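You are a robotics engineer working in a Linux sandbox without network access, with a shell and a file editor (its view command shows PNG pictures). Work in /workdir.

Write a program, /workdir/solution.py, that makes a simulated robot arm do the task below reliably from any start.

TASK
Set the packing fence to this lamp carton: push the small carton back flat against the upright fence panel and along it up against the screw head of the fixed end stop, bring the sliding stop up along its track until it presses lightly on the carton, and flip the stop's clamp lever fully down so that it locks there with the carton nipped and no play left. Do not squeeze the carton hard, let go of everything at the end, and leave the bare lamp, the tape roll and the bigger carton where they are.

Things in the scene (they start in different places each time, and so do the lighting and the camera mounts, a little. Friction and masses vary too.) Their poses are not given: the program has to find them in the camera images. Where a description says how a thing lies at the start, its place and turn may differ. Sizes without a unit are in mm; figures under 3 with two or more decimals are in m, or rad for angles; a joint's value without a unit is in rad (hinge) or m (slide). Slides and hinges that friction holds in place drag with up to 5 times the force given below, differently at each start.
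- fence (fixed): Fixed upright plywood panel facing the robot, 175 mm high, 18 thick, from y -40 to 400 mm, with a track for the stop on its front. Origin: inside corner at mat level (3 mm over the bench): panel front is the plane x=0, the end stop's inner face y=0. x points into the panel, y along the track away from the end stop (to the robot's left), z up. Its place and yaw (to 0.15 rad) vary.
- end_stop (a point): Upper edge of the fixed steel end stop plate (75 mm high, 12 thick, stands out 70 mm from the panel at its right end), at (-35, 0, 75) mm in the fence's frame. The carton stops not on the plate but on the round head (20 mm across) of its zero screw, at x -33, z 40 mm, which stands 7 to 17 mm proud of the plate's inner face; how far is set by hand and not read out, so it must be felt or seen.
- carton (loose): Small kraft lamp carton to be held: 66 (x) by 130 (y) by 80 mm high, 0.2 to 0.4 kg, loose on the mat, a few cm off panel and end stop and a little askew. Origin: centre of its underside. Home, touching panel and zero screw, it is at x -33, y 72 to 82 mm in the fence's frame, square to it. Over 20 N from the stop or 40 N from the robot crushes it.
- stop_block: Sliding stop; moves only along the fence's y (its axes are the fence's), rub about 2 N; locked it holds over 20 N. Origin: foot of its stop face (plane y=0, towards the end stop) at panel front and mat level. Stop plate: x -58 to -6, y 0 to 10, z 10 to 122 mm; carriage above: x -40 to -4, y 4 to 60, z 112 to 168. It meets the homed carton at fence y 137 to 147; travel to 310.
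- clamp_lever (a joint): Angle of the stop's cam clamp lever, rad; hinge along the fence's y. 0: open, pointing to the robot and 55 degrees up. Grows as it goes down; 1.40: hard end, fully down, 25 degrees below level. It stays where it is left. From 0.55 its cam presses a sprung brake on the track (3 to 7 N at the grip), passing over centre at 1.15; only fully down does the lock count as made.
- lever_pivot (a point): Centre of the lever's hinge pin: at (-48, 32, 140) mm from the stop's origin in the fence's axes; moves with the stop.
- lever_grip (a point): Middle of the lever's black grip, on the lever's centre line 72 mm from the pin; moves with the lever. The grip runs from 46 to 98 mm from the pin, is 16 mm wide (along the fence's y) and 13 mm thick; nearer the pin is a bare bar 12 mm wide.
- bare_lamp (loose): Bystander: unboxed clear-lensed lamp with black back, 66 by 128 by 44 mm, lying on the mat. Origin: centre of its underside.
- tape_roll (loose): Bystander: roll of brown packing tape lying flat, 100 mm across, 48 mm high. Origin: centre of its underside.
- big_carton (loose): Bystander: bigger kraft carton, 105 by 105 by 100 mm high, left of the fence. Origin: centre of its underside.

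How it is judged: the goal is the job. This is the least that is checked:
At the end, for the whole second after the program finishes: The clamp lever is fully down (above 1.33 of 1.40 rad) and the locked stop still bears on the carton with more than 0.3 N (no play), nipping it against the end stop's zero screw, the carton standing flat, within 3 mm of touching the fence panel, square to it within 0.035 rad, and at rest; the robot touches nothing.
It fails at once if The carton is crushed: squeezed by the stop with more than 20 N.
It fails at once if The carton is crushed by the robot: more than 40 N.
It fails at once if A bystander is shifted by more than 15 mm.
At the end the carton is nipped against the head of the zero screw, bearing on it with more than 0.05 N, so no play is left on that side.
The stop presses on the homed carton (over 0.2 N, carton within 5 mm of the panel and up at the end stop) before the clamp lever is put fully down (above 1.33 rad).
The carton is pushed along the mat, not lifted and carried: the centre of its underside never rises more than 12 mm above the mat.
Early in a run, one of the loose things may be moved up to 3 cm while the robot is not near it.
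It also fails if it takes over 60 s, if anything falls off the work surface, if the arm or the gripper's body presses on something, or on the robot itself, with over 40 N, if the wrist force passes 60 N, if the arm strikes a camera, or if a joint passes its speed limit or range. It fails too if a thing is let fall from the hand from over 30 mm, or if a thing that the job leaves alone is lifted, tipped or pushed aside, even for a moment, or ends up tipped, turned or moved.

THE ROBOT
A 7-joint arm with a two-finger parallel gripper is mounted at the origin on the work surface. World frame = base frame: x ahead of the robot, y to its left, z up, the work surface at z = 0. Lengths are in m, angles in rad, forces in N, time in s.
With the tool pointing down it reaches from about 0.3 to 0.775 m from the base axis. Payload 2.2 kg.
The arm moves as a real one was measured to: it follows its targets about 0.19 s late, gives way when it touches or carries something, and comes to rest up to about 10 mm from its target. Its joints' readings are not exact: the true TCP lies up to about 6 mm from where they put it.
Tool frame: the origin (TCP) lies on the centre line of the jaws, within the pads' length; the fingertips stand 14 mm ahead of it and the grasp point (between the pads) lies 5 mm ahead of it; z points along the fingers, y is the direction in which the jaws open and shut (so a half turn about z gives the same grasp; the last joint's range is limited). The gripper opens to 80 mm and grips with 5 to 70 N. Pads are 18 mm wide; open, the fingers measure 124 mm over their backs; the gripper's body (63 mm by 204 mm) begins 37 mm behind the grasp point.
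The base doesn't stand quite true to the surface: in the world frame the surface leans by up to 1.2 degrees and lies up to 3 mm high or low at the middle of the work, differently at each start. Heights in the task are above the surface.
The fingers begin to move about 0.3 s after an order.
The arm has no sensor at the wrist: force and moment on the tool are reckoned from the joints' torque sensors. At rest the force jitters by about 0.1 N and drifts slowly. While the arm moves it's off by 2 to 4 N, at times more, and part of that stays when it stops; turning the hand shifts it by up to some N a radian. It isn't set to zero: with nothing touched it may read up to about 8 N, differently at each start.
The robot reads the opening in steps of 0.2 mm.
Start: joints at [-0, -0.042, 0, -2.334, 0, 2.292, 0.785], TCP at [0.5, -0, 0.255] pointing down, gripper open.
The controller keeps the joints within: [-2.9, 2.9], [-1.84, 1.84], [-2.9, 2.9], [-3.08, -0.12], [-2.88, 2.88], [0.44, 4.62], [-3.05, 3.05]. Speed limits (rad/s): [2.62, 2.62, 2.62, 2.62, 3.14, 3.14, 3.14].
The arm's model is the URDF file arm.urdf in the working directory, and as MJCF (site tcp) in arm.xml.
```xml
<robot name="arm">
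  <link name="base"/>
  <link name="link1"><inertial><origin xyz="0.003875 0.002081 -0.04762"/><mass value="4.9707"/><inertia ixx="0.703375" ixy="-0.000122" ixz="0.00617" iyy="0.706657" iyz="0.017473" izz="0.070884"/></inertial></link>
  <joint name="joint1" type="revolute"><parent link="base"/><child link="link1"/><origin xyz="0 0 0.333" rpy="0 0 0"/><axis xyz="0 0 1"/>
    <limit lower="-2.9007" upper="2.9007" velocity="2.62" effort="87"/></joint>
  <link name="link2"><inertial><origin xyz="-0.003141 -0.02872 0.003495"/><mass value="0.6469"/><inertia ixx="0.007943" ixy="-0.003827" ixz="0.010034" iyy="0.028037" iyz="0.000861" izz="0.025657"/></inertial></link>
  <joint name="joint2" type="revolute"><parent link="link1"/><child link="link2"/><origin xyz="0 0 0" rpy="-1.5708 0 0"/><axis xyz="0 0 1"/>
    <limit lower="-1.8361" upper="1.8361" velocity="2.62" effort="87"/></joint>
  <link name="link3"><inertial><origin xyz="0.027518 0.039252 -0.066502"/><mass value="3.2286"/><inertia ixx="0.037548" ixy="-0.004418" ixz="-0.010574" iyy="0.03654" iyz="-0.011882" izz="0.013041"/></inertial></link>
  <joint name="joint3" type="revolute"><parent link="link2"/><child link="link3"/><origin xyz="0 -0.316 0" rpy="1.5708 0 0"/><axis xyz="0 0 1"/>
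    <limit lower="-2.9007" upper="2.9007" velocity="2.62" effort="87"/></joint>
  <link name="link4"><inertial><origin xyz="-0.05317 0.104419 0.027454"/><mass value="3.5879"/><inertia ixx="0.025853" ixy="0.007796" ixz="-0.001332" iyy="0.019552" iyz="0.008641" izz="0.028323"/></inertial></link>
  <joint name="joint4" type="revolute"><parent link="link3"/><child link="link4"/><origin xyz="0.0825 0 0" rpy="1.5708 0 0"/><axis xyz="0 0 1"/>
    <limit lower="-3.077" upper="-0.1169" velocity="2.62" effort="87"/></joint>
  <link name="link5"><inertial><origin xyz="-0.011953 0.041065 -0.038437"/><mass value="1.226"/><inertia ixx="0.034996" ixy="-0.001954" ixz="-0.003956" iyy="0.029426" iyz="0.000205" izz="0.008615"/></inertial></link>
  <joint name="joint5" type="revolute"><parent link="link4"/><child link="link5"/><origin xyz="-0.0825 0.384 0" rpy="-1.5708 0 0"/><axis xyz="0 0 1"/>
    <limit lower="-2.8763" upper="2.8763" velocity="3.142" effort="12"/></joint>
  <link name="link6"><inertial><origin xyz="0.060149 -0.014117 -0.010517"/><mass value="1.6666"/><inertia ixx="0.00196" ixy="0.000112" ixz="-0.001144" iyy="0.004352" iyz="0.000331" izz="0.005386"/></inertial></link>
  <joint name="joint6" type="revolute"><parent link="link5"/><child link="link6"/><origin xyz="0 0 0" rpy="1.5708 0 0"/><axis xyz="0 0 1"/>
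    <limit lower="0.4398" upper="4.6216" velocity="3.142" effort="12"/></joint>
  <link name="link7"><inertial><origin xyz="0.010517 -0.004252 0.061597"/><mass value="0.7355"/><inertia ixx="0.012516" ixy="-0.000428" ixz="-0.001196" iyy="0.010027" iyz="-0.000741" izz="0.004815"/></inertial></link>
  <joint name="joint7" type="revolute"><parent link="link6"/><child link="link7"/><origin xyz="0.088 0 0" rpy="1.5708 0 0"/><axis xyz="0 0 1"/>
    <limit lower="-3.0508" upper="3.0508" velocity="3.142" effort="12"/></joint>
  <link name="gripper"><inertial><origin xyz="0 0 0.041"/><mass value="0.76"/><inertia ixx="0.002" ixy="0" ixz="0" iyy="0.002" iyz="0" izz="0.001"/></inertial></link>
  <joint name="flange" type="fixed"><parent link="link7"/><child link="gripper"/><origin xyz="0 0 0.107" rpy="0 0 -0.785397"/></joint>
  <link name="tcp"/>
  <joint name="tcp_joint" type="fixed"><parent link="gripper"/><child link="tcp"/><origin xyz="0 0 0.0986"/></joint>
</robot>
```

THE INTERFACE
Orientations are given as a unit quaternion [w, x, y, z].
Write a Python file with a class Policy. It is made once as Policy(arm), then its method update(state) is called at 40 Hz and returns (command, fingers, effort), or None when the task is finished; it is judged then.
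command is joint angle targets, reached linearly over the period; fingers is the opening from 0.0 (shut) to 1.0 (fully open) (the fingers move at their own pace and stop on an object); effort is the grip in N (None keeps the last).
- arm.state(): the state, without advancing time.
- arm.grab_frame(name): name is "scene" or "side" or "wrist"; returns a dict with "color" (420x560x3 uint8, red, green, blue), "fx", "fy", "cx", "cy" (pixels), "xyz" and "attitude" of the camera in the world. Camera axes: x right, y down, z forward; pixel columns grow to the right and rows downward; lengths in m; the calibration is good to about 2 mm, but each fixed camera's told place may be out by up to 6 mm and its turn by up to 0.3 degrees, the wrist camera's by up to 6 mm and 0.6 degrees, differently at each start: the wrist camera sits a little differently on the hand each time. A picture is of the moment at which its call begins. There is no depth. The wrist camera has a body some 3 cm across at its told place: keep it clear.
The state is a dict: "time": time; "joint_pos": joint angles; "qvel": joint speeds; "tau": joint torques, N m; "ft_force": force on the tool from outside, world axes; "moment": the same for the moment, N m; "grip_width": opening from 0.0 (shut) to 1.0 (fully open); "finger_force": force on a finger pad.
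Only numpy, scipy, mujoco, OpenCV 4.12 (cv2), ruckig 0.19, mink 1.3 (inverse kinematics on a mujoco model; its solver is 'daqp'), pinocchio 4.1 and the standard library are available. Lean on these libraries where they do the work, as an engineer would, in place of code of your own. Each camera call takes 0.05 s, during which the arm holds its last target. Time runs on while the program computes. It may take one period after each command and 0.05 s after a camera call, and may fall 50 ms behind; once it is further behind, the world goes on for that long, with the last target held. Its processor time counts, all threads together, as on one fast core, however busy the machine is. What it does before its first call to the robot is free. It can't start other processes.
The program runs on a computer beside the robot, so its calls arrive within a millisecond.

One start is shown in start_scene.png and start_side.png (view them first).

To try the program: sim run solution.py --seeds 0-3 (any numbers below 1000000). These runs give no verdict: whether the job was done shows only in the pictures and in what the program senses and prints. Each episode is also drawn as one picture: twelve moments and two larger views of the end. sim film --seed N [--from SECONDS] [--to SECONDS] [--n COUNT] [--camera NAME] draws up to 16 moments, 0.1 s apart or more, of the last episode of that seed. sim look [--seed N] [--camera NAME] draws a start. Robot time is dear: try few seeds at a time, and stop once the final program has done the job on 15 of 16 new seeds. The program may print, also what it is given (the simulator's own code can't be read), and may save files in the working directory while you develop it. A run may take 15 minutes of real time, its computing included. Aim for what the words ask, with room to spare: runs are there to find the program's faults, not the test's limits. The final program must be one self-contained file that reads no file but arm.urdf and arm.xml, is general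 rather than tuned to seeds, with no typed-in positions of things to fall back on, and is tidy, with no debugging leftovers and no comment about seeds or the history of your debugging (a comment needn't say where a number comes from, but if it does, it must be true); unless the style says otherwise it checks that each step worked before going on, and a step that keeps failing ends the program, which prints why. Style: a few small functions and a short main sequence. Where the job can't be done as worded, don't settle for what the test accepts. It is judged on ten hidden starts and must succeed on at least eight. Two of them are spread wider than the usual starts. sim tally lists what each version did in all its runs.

View /workdir/start_scene.png

View /workdir/start_side.png

```bash
cd /workdir; ls -la; cat arm.xml; sim --help; nproc
```

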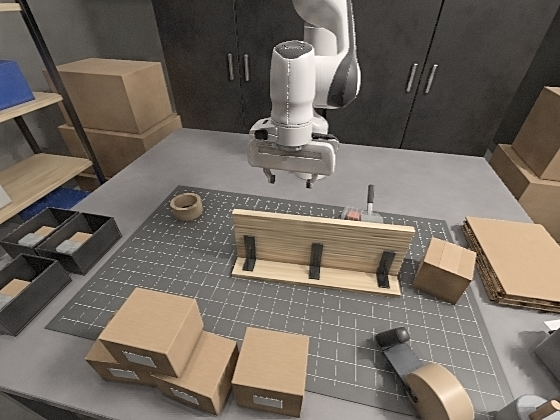

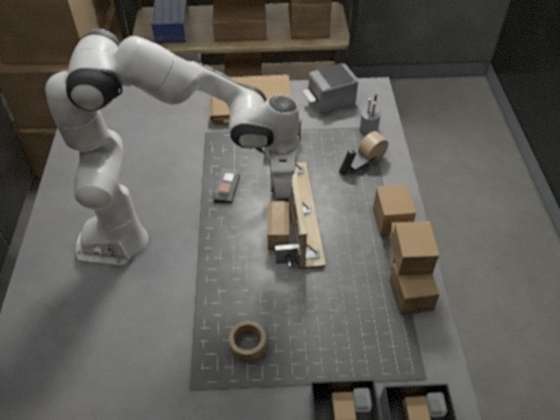

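```text
total 668
drwxr-xr-x  3 agent agent   4096 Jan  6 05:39 .
drwxr-xr-x 23 root  root    4096 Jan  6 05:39 ..
-rw-r--r--  1 agent agent   3568 Jan  1  1970 arm.urdf
-rw-r--r--  1 agent agent   2538 Jan  1  1970 arm.xml
drwxr-xr-x  2 agent agent   4096 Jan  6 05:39 pics
-rw-r--r--  1 agent agent 364363 Jan  1  1970 start_scene.png
-rw-r--r--  1 agent agent 296846 Jan  1  1970 start_side.png
<mujoco model="arm">
  <compiler angle="radian" eulerseq="XYZ"/>
  <worldbody>
    <body name="link1" pos="0 0 0.333" euler="0 0 0">
      <joint name="joint1" axis="0 0 1" range="-2.9007 2.9007" armature="0.175"/>
      <inertial pos="0.003875 0.002081 -0.04762" mass="4.9707" fullinertia="0.703375 0.706657 0.070884 -0.000122 0.00617 0.017473"/>
      <body name="link2" pos="0 0 0" euler="-1.5708 0 0">
        <joint name="joint2" axis="0 0 1" range="-1.8361 1.8361" armature="0.14"/>
        <inertial pos="-0.003141 -0.02872 0.003495" mass="0.6469" fullinertia="0.007943 0.028037 0.025657 -0.003827 0.010034 0.000861"/>
        <body name="link3" pos="0 -0.316 0" euler="1.5708 0 0">
          <joint name="joint3" axis="0 0 1" range="-2.9007 2.9007" armature="0.111"/>
          <inertial pos="0.027518 0.039252 -0.066502" mass="3.2286" fullinertia="0.037548 0.03654 0.013041 -0.004418 -0.010574 -0.011882"/>
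          <body name="link4" pos="0.0825 0 0" euler="1.5708 0 0">
            <joint name="joint4" axis="0 0 1" range="-3.077 -0.1169" armature="0.136"/>
            <inertial pos="-0.05317 0.104419 0.027454" mass="3.5879" fullinertia="0.025853 0.019552 0.028323 0.007796 -0.001332 0.008641"/>
            <body name="link5" pos="-0.0825 0.384 0" euler="-1.5708 0 0">
              <joint name="joint5" axis="0 0 1" range="-2.8763 2.8763" armature="0.0451"/>
              <inertial pos="-0.011953 0.041065 -0.038437" mass="1.226" fullinertia="0.034996 0.029426 0.008615 -0.001954 -0.003956 0.000205"/>
              <body name="link6" pos="0 0 0" euler="1.5708 0 0">
                <joint name="joint6" axis="0 0 1" range="0.4398 4.6216" armature="0.0313"/>
                <inertial pos="0.060149 -0.014117 -0.010517" mass="1.6666" fullinertia="0.00196 0.004352 0.005386 0.000112 -0.001144 0.000331"/>
                <body name="link7" pos="0.088 0 0" euler="1.5708 0 0">
                  <joint name="joint7" axis="0 0 1" range="-3.0508 3.0508" armature="0.0281"/>
                  <inertial pos="0.010517 -0.004252 0.061597" mass="0.7355" fullinertia="0.012516 0.010027 0.004815 -0.000428 -0.001196 -0.000741"/>
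                  <body name="gripper" pos="0 0 0.107" euler="0 0 -0.785397">
                    <inertial pos="0 0 0.041" mass="0.76" diaginertia="0.002 0.002 0.001"/>
                    <site name="tcp" pos="0 0 0.0986"/>
                  </body>
                </body>
              </body>
            </body>
          </body>
        </body>
      </body>
    </body>
  </worldbody>
</mujoco>usage: sim [-h] {run,look,film,tally} ...

positional arguments:
  {run,look,film,tally}

options:
  -h, --help            show this help message and exit
4
```

```bash
cd /workdir; sim run --help; sim look --help; sim film --help; sim look --seed 0 --camera wrist; sim look --seed 1; ls pics; sim tally
```

```text
usage: sim run [-h] [--seeds SEEDS] [--film] program

positional arguments:
  program

options:
  -h, --help     show this help message and exit
  --seeds SEEDS
  --film
usage: sim look [-h] [--seed SEED] [--camera CAMERA]

options:
  -h, --help       show this help message and exit
  --seed SEED
  --camera CAMERA
usage: sim film [-h] [--seed SEED] [--from START] [--to STOP] [--n N]
                [--camera CAMERA]

options:
  -h, --help       show this help message and exit
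  --seed SEED
  --from START
  --to STOP
  --n N
  --camera CAMERA
picture: /workdir/pics/look_1.png
picture: /workdir/pics/look_2.png
look_1.png
look_2.png
no runs yet
```

View /workdir/pics/look_1.png

View /workdir/pics/look_2.png

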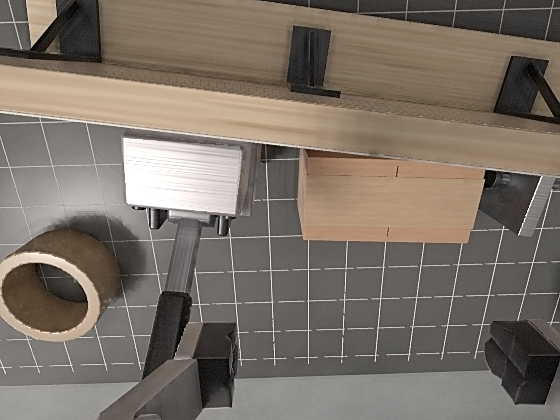

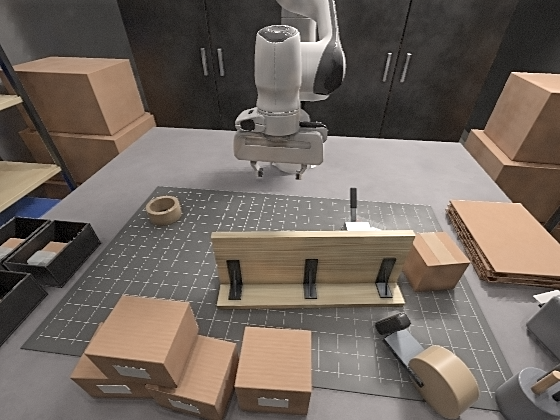

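```bash
cd /workdir; for s in 1 2 3 4 5 6; do sim look --seed $s --camera wrist; sim look --seed $s --camera side; done; python3 -c "
import cv2,numpy as np
im=[cv2.imread(f'pics/look_{i}.png') for i in range(3,15)]
cv2.imwrite('m1.png',np.vstack([np.hstack(im[0:6:2]),np.hstack(im[6::2])]))
cv2.imwrite('m2.png',np.vstack([np.hstack(im[1:6:2]),np.hstack(im[7::2])]))"
```

View /workdir/m1.png

View /workdir/m2.png

```text
picture: /workdir/pics/look_3.png
picture: /workdir/pics/look_4.png
picture: /workdir/pics/look_5.png
picture: /workdir/pics/look_6.png
picture: /workdir/pics/look_7.png
picture: /workdir/pics/look_8.png
picture: /workdir/pics/look_9.png
picture: /workdir/pics/look_10.png
picture: /workdir/pics/look_11.png
picture: /workdir/pics/look_12.png
picture: /workdir/pics/look_13.png
picture: /workdir/pics/look_14.png
```

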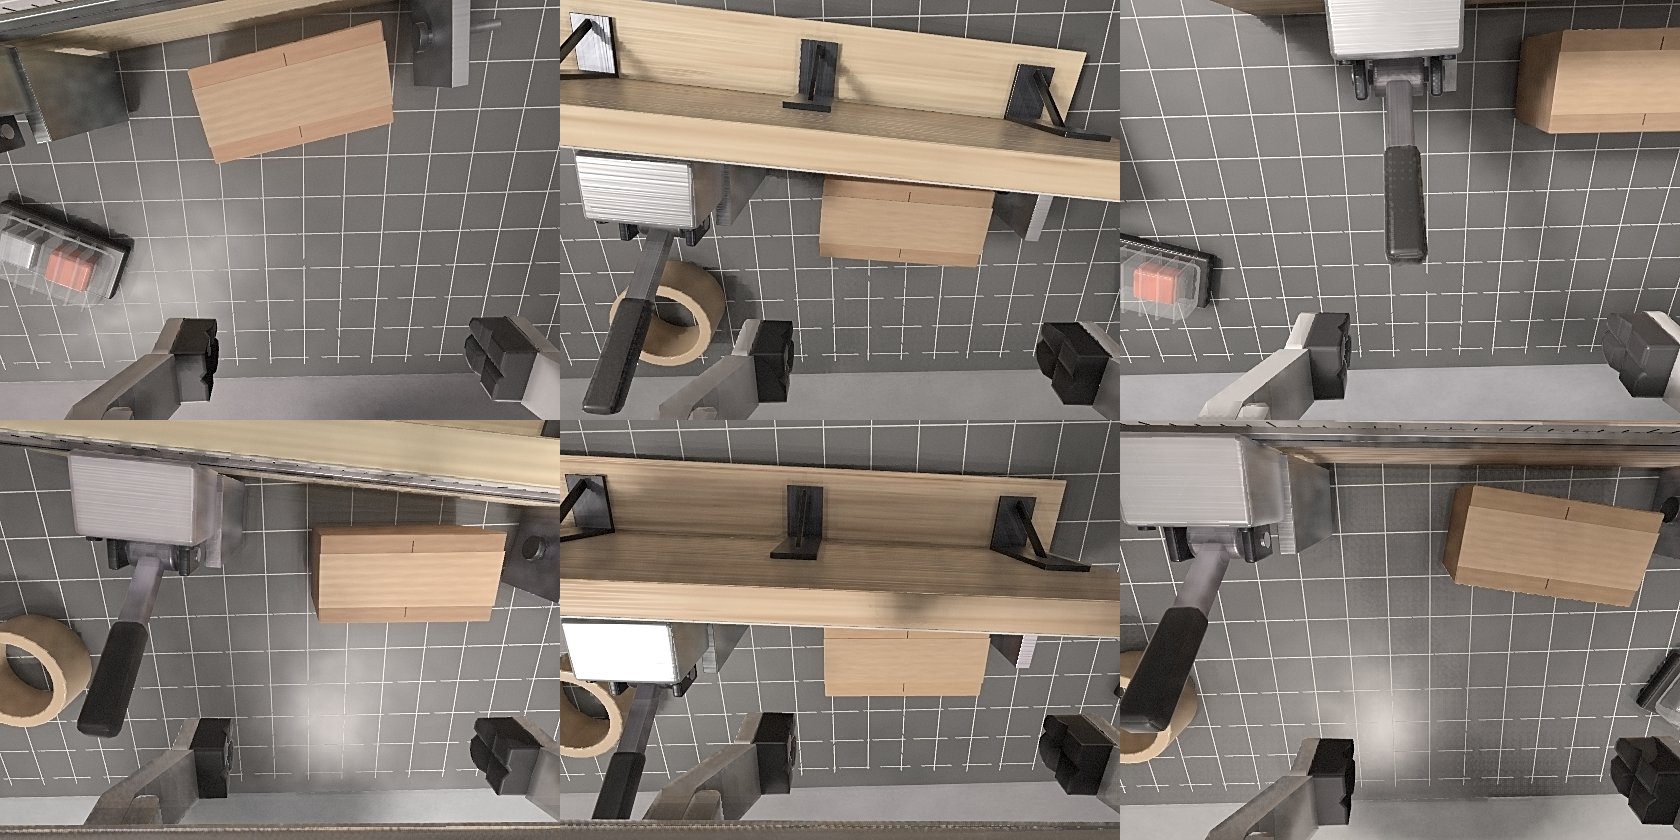

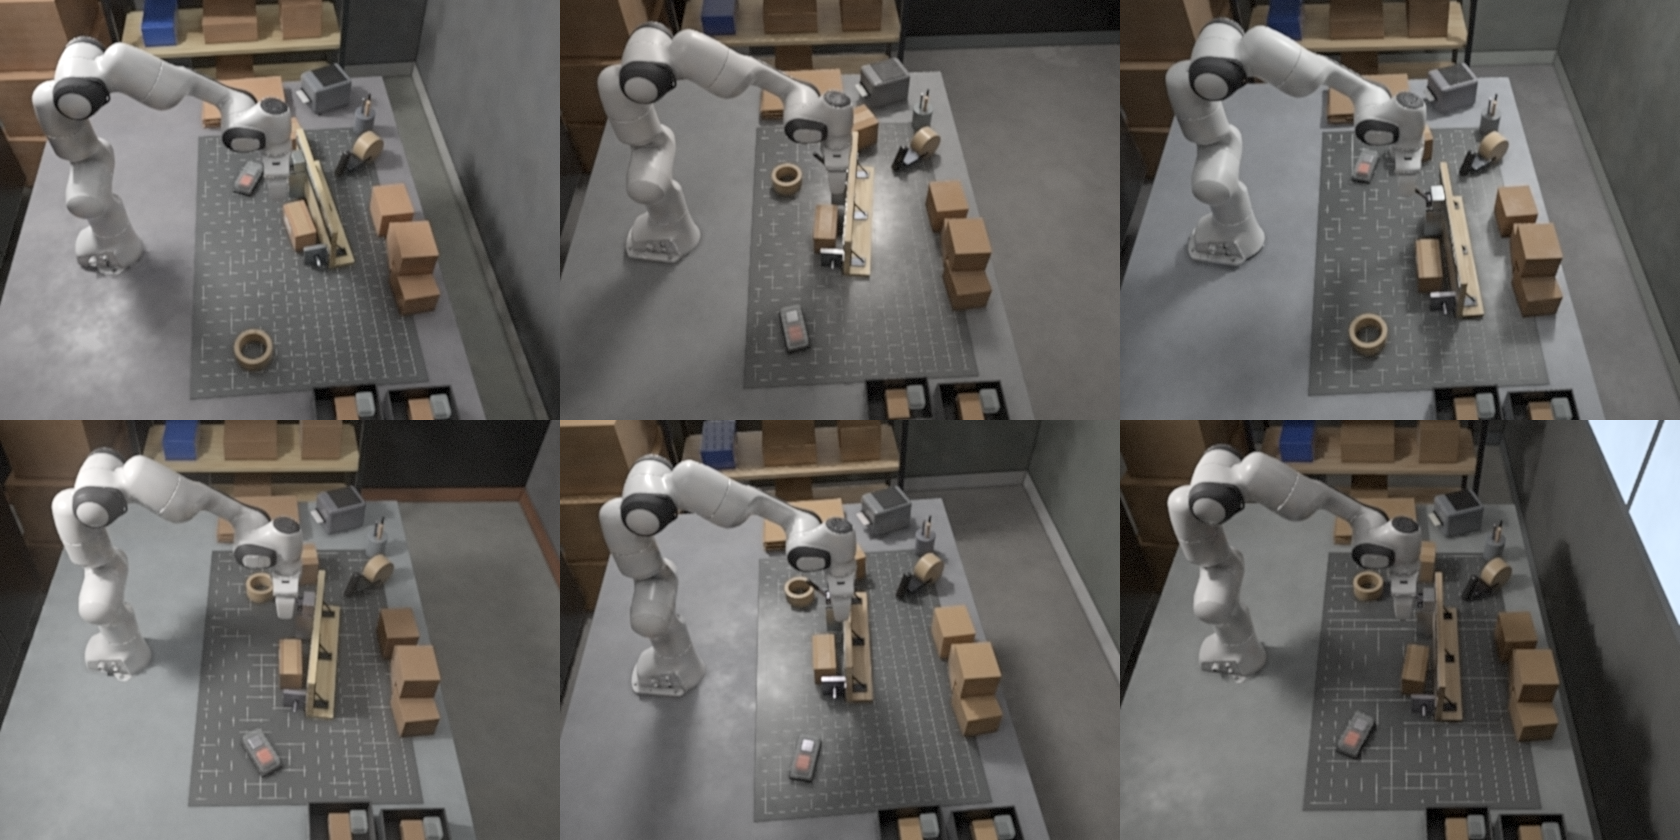

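```bash
cd /workdir; mkdir -p dev data; cat > dev/base.py <<'EOF'
import numpy as np, mujoco, pickle, os, time
from scipy.spatial.transform import Rotation as Rot
DT=0.025
M=mujoco.MjModel.from_xml_path('arm.xml'); D=mujoco.MjData(M)
Q0=np.array([0,-0.042,0,-2.334,0,2.292,0.785])
def fk(q):
    D.qpos[:]=q; mujoco.mj_kinematics(M,D); mujoco.mj_comPos(M,D)
    return D.site_xpos[0].copy(), D.site_xmat[0].reshape(3,3).copy()
def ik(p,R,q):
    q=q.copy(); J=np.zeros((6,7))
    for _ in range(5):
        a,B=fk(q); mujoco.mj_jacSite(M,D,J[:3],J[3:],0)
        e=np.r_[p-a,Rot.from_matrix(R@B.T).as_rotvec()]
        Jp=J.T@np.linalg.inv(J@J.T+1e-5*np.eye(6))
        q+=Jp@e+0.01*(np.eye(7)-Jp@J)@(Q0-q)
    return q
def hand(pitch,yaw=0):
    return Rot.from_euler('ZY',[yaw,-pitch]).as_matrix()@np.diag([1.,-1,-1])
EOF
cat dev/base.py > dev/ex1.py; cat >> dev/ex1.py <<'EOF'
class Policy:
    def __init__(s,arm):
        s.arm=arm; s.g=s.main(); s.log=[]; s.fr=[]; s.w=1.0
    def update(s,st):
        s.st=st
        q=next(s.g,None)
        if q is None:
            pickle.dump((s.log,s.fr),open(f'data/ex1_{len(os.listdir("data")):02d}.pkl','wb')); return None
        s.log.append((dict(st),q.copy()))
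        return q,s.w,20
    def move(s,p,R,T,rest=0.6):
        p0,R0=fk(s.q); rv=Rot.from_matrix(R@R0.T).as_rotvec(); n=int(T/DT)
        for i in range(1,n+1+int(rest/DT)):
            u=min(i/n,1); u=u*u*(3-2*u)
            s.q=ik(p0+(np.array(p)-p0)*u,Rot.from_rotvec(rv*u).as_matrix()@R0,s.q); yield s.q
    def snap(s,n='wrist'):
        st=s.arm.state(); f=s.arm.grab_frame(n); s.fr.append((n,f,st))
    def main(s):
        s.q=np.array(s.st['joint_pos']); print(fk(s.q))
        for n in('scene','side','wrist'): s.snap(n)
        yield from s.move([.42,0,.40],hand(.2),1.2); s.snap()
        yield from s.move([.36,0,.33],hand(.6),1.2); s.snap()
        s.w=0
        yield from s.move([.36,-.1,.28],hand(.6),1.0); s.snap()
EOF
sim run dev/ex1.py --seeds 0-1; python3 - <<'EOF'
import sys; sys.path.insert(0,'dev')
from base import *
import cv2,glob
np.set_printoptions(precision=4,suppress=True,linewidth=150)
rows=[]
for fn in sorted(glob.glob('data/ex1*')):
    log,fr=pickle.load(open(fn,'rb'))
    for n,f,st in fr:
        p,R=fk(st['joint_pos']); C=Rot.from_quat(f['attitude'],scalar_first=True).as_matrix()
        print(n,f['fx'],f['fy'],f['cx'],f['cy'],f['xyz'],p,R.T@(f['xyz']-p),Rot.from_matrix(R.T@C).as_euler('xyz',degrees=True))
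    rows.append(np.hstack([f['color'][...,::-1] for n,f,st in fr[3:]]))
    for st,q in log[::8]:
        print(round(st['time'],2),fk(q)[0],1e3*(fk(st['joint_pos'])[0]-fk(q)[0]),Rot.from_matrix(fk(st['joint_pos'])[1]@fk(q)[1].T).as_rotvec(),np.array(st['ft_force']))
cv2.imwrite('m1.png',np.vstack(rows))
EOF
```

View /workdir/m1.png

```text
seed 0: ran (6.67 s)
  peaks (forces smoothed over 0.04 s; joint_speed as a share of its limit): {'wrist_N': 0.89, 'joint_speed': 0.27}
  printed:
    (array([5.00373895e-01, 8.40359749e-06, 2.55573389e-01]), array([[ 9.99998792e-01, -1.32277223e-05,  1.55450651e-03],
           [-1.32308920e-05, -1.00000000e+00,  2.02880568e-06],
           [ 1.55450648e-03, -2.04937074e-06, -9.99998792e-01]]))
seed 1: ran (6.67 s)
  peaks (forces smoothed over 0.04 s; joint_speed as a share of its limit): {'wrist_N': 0.92, 'joint_speed': 0.27}
  printed:
    (array([5.00375017e-01, 5.98441233e-06, 2.55561302e-01]), array([[ 9.99998794e-01,  5.49209817e-06,  1.55331847e-03],
           [ 5.48326812e-06, -1.00000000e+00,  5.68889691e-06],
           [ 1.55331850e-03, -5.68037279e-06, -9.99998794e-01]]))
seed 0 drawn, picture: /workdir/pics/film_2_0.png
seed 1 drawn, picture: /workdir/pics/film_2_1.png
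2 run
scene 278.6794125402861 278.6794125402861 282.73177483279994 212.486511318941 [1.0708 0.0746 0.5774] [0.5004 0.     0.2556] [ 0.5709 -0.0746 -0.3209] [ 52.1295   0.5082 -96.7077]
side 576.8089916426599 576.8089916426599 280.4792321039135 209.07216684381615 [ 0.4709 -1.1082  1.4353] [ 0.5004 -0.      0.2556] [-0.0276  1.1082 -1.1798] [40.3972 -2.1312  4.1641]
wrist 349.30065979238276 349.30065979238276 281.4962562355008 205.55236832532978 [0.5765 0.023  0.3346] [0.5004 0.     0.2556] [ 0.0762 -0.023  -0.0789] [-20.3978  -0.0237  89.9791]
wrist 349.30065979238276 349.30065979238276 281.4962562355008 205.55236832532978 [0.4849 0.023  0.4949] [0.4265 0.     0.402 ] [ 0.0762 -0.023  -0.0789] [-20.3971  -0.0253  89.9811]
wrist 349.30065979238276 349.30065979238276 281.4962562355008 205.55236832532978 [0.3842 0.023  0.4393] [ 0.3635 -0.      0.3315] [ 0.0762 -0.023  -0.0789] [-20.3965  -0.0247  89.9784]
wrist 349.30065979238276 349.30065979238276 281.4962562355008 205.55236832532978 [ 0.378  -0.0753  0.3892] [ 0.3584 -0.0968  0.2809] [ 0.0762 -0.023  -0.0789] [-20.399   -0.0247  89.9798]
0.0 [0.5003 0.     0.2558] [ 0.1076  0.     -0.1934] [0.     0.0003 0.    ] [-0.0806 -4.0057 -1.2313]
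0.35 [0.4927 0.     0.2694] [  7.7226   0.0057 -13.8157] [-0.      0.0189  0.    ] [-0.0213 -3.7868 -1.4566]
0.55 [0.4764 0.     0.2986] [ 24.9296  -0.0024 -34.4125] [ 0.     0.042 -0.   ] [ 0.7034 -4.0852 -2.7543]
0.75 [0.4563 0.     0.3347] [ 37.9173  -0.008  -42.9898] [-0.      0.0524 -0.    ] [ 0.3596 -2.38   -3.3602]
0.95 [0.4371 0.     0.3692] [ 38.8369  -0.0028 -38.059 ] [-0.      0.0524 -0.    ] [-0.165  -1.8325 -1.289 ]
1.15 [0.4236 0.     0.3935] [ 30.7977   0.0219 -24.109 ] [-0.      0.0364  0.    ] [-0.0178 -2.8911 -2.3682]
1.35 [ 0.42 -0.    0.4 ] [16.7367  0.0064 -3.9282] [-0.0001  0.0062  0.    ] [-0.5902 -3.9735 -0.7142]
1.55 [ 0.42 -0.    0.4 ] [ 8.4185 -0.0053  4.4545] [-0.     -0.0112 -0.    ] [ 0.9059 -2.6696 -0.385 ]
1.75 [ 0.42 -0.    0.4 ] [ 6.7527 -0.0123  2.4656] [-0.     -0.0078 -0.0001] [ 0.2262 -3.4657 -0.7948]
2.0 [ 0.4193 -0.      0.3992] [ 7.246  -0.0078  2.8463] [-0.     -0.0023 -0.    ] [-0.6495 -3.448  -0.6445]
2.2 [ 0.4117 -0.      0.3903] [14.0522  0.0116 10.4846] [-0.0001  0.0508  0.    ] [ 0.0356 -3.9186 -1.6851]
2.4 [ 0.3985 -0.      0.3749] [23.8907  0.0085 18.1701] [-0.     0.108 -0.   ] [ 1.0524 -2.017  -0.5104]
2.6 [ 0.3833 -0.      0.3572] [30.0266  0.0064 20.4189] [-0.      0.1293 -0.    ] [ 0.0258 -2.4485 -1.4911]
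2.8 [ 0.3697 -0.      0.3414] [28.5844 -0.0093 18.273 ] [-0.0001  0.1229 -0.    ] [-0.1919 -1.9437 -1.1191]
3.0 [ 0.3612 -0.      0.3314] [20.7176 -0.0082 11.6078] [-0.0001  0.0901 -0.    ] [-0.9797 -3.5758 -1.2077]
3.2 [ 0.36 -0.    0.33] [ 9.0948 -0.0087  1.9065] [-0.0001  0.0417 -0.    ] [-0.938  -3.4185  0.0096]
3.4 [ 0.36 -0.    0.33] [ 3.7927 -0.0086  0.1189] [-0.0001  0.0259 -0.    ] [-2.2174 -2.9715  0.1669]
3.6 [ 0.36 -0.    0.33] [ 3.5019 -0.007   1.4934] [-0.0001  0.0215 -0.    ] [ 0.2214 -1.574  -1.3031]
3.85 [ 0.36   -0.0043  0.3279] [3.5033 4.2893 3.6571] [-0.0001  0.0215 -0.    ] [ 0.0292 -1.2972 -1.655 ]
4.05 [ 0.36   -0.0248  0.3176] [ 3.2441 23.2035 12.9014] [ 0.0026  0.0184 -0.0021] [-1.2389 -1.0135 -1.1133]
4.25 [ 0.36   -0.0537  0.3031] [ 1.38   34.3244 20.3412] [ 0.0101  0.0089 -0.0048] [-2.1638 -2.1468  0.0347]
4.45 [ 0.36   -0.0815  0.2893] [ 0.4661 32.5683 22.2222] [ 0.0133 -0.0004 -0.0069] [-1.197  -4.2064 -0.8871]
4.65 [ 0.36   -0.0984  0.2808] [ 0.0554 21.7433 16.5237] [ 0.0157 -0.001  -0.0072] [-1.553  -3.5923 -0.6313]
4.85 [ 0.36 -0.1   0.28] [-1.2463  6.0484  4.9552] [ 0.0152  0.0044 -0.0084] [-0.5006 -4.8401  0.8455]
5.05 [ 0.36 -0.1   0.28] [-1.5716  3.1382  0.9713] [ 0.013   0.0094 -0.0079] [-1.1738 -3.4397 -0.0672]
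5.25 [ 0.36 -0.1   0.28] [-1.558   3.1394  0.9011] [ 0.0124  0.0095 -0.0075] [-1.1104 -3.0003  0.3914]
scene 278.6794125402861 278.6794125402861 282.73177483279994 212.486511318941 [1.0586 0.0883 0.6289] [0.5004 0.     0.2556] [ 0.5588 -0.0883 -0.3725] [ 49.2864   1.0472 -99.8058]
side 576.8089916426599 576.8089916426599 280.4792321039135 209.07216684381615 [ 0.4481 -1.1399  1.4093] [ 0.5004 -0.      0.2556] [-0.0505  1.1399 -1.1538] [41.6625  0.1303  2.5417]
wrist 349.30065979238276 349.30065979238276 281.4962562355008 205.55236832532978 [0.5765 0.023  0.3346] [ 0.5004 -0.      0.2556] [ 0.0762 -0.023  -0.0789] [-20.3961  -0.025   89.9773]
wrist 349.30065979238276 349.30065979238276 281.4962562355008 205.55236832532978 [0.485  0.023  0.4949] [0.4266 0.     0.402 ] [ 0.0762 -0.023  -0.0789] [-20.3969  -0.0244  89.9794]
wrist 349.30065979238276 349.30065979238276 281.4962562355008 205.55236832532978 [0.3842 0.023  0.4392] [ 0.3635 -0.      0.3315] [ 0.0762 -0.023  -0.0789] [-20.3957  -0.0244  89.9773]
wrist 349.30065979238276 349.30065979238276 281.4962562355008 205.55236832532978 [ 0.378  -0.0753  0.3892] [ 0.3584 -0.0969  0.2809] [ 0.0762 -0.023  -0.0789] [-20.3974  -0.025   89.9783]
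0.0 [0.5003 0.     0.2558] [ 0.1076  0.     -0.1934] [ 0.      0.0003 -0.    ] [ 2.4252  2.8391 -4.6392]
0.35 [0.4927 0.     0.2694] [  7.7274   0.0006 -13.8188] [-0.      0.0189  0.    ] [ 2.3096  2.62   -4.7744]
0.55 [0.4764 0.     0.2986] [ 24.9256  -0.0078 -34.434 ] [-0.     0.042  0.   ] [ 2.0291  2.9817 -6.5151]
0.75 [0.4563 0.     0.3347] [ 37.9132  -0.0074 -43.0102] [-0.      0.0524 -0.    ] [ 2.5546  3.7354 -6.134 ]
0.95 [0.4371 0.     0.3692] [ 38.8422  -0.0103 -38.0553] [-0.      0.0524 -0.    ] [ 1.9721  2.8201 -5.2161]
1.15 [0.4236 0.     0.3935] [ 30.8051  -0.0025 -24.1137] [-0.      0.0364 -0.    ] [ 2.3615  2.5098 -5.3851]
1.35 [ 0.42 -0.    0.4 ] [16.7459 -0.0032 -3.9304] [-0.      0.0062 -0.    ] [ 1.5206  2.0532 -4.8545]
1.55 [ 0.42 -0.    0.4 ] [8.428  0.0062 4.4154] [-0.     -0.0111 -0.    ] [ 1.6792  3.1031 -4.922 ]
1.75 [ 0.42 -0.    0.4 ] [6.7625 0.0028 2.4715] [-0.     -0.0078 -0.    ] [ 3.1956  4.129  -6.5699]
2.0 [ 0.4193 -0.      0.3992] [ 7.2536 -0.0098  2.8377] [-0.     -0.0022 -0.    ] [ 3.4769  3.8465 -6.0429]
2.2 [ 0.4117 -0.      0.3903] [14.0608  0.0109 10.4674] [-0.      0.0509  0.    ] [ 2.8457  4.6785 -5.5108]
2.4 [ 0.3985 -0.      0.3749] [23.9073  0.0052 18.1614] [-0.     0.108 -0.   ] [ 2.0784  3.8524 -5.4077]
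2.6 [ 0.3833 -0.      0.3572] [30.0373 -0.0002 20.4153] [-0.      0.1293 -0.    ] [ 2.6001  3.1267 -5.613 ]
2.8 [ 0.3697 -0.      0.3414] [28.5937 -0.0118 18.2756] [-0.      0.1229 -0.0001] [ 2.3909  2.2143 -5.015 ]
3.0 [ 0.3612 -0.      0.3314] [20.7231 -0.0012 11.5919] [-0.0001  0.0902 -0.    ] [ 2.4048  3.052  -5.7503]
3.2 [ 0.36 -0.    0.33] [ 9.0915 -0.0002  1.8881] [-0.0001  0.0417  0.    ] [ 1.2482  3.003  -5.0496]
3.4 [ 0.36 -0.    0.33] [ 3.7986 -0.0048  0.1149] [-0.0001  0.0258 -0.    ] [ 0.89    3.1681 -4.4943]
3.6 [ 0.36 -0.    0.33] [ 3.5084 -0.0085  1.4829] [-0.0001  0.0215 -0.0001] [ 0.4062  4.1962 -4.8652]
3.85 [ 0.36   -0.0043  0.3279] [3.5047 4.2943 3.6408] [-0.0001  0.0215 -0.    ] [ 0.4231  4.0511 -5.0504]
4.05 [ 0.36   -0.0248  0.3176] [ 3.2437 23.21   12.8729] [ 0.0026  0.0185 -0.0021] [ 1.1522  5.9141 -4.8709]
4.25 [ 0.36   -0.0537  0.3031] [ 1.3797 34.323  20.3449] [ 0.0101  0.0089 -0.0048] [ 3.615   3.6974 -3.6998]
4.45 [ 0.36   -0.0815  0.2893] [ 0.4542 32.5712 22.2301] [ 0.0133 -0.0004 -0.0069] [ 2.3694  2.7151 -4.9485]
4.65 [ 0.36   -0.0984  0.2808] [ 0.0425 21.7416 16.5149] [ 0.0157 -0.001  -0.0073] [ 1.6459  2.5825 -5.1895]
4.85 [ 0.36 -0.1   0.28] [-1.2553  6.0578  4.9616] [ 0.0152  0.0043 -0.0084] [ 1.9456  2.122  -5.1492]
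5.05 [ 0.36 -0.1   0.28] [-1.5896  3.1338  0.9635] [ 0.013   0.0094 -0.0079] [ 1.3932  3.4399 -4.8839]
5.25 [ 0.36 -0.1   0.28] [-1.5693  3.1491  0.9   ] [ 0.0124  0.0095 -0.0075] [ 1.0561  2.8554 -4.5338]
```

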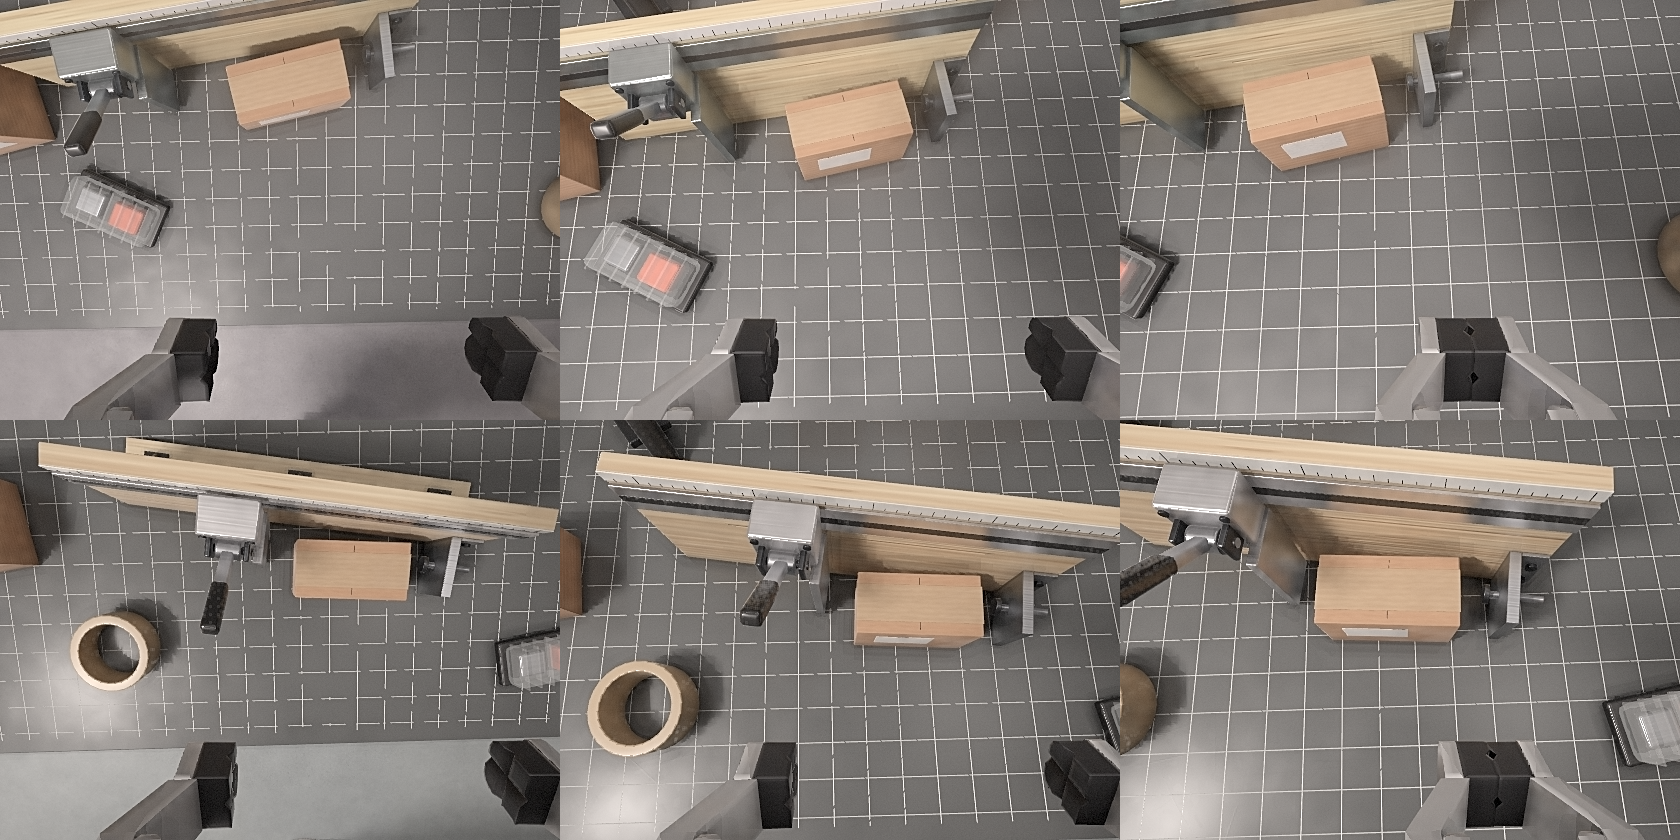

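```bash
cd /workdir; python3 - <<'EOF'
s=open('dev/ex1.py').read()
a=s.index("        s.q=np.array(s.st['joint_pos']); print")
s=s[:a]+"""        s.q=np.array(s.st['joint_pos']); s.w=.75
        yield from s.move([.35,0,.43],hand(.6),1.4); s.snap()
        yield from s.move([.39,0,.34],hand(.6),0.8); s.snap()
"""
s=s.replace("""data/ex1_{len(os.listdir("data")):02d}""","data/sv_{time.time_ns()}")
open('dev/ex2.py','w').write(s)
EOF
sim run dev/ex2.py --seeds 2-9 | grep -v peaks; python3 - <<'EOF'
import pickle,glob,cv2,numpy as np
im=[pickle.load(open(f,'rb'))[1] for f in sorted(glob.glob('data/sv_*'))]
I=[f[0][1]['color'][...,::-1] for f in im]+[im[0][1][1]['color'][...,::-1]]
cv2.imwrite('m1.png',np.vstack([np.hstack(I[i:i+3]) for i in(0,3,6)]))
EOF
```

View /workdir/m1.png

```text
seed 2: ran (4.73 s)
seed 3: ran (4.73 s)
seed 4: ran (4.73 s)
seed 5: ran (4.73 s)
seed 6: ran (4.73 s)
seed 7: ran (4.73 s)
seed 8: ran (4.73 s)
seed 9: ran (4.73 s)
seed 2 drawn, picture: /workdir/pics/film_10_2.png
seed 3 drawn, picture: /workdir/pics/film_10_3.png
seed 4 drawn, picture: /workdir/pics/film_10_4.png
seed 5 drawn, picture: /workdir/pics/film_10_5.png
seed 6 drawn, picture: /workdir/pics/film_10_6.png
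seed 7 drawn, picture: /workdir/pics/film_10_7.png
seed 8 drawn, picture: /workdir/pics/film_10_8.png
seed 9 drawn, picture: /workdir/pics/film_10_9.png
8 run
```

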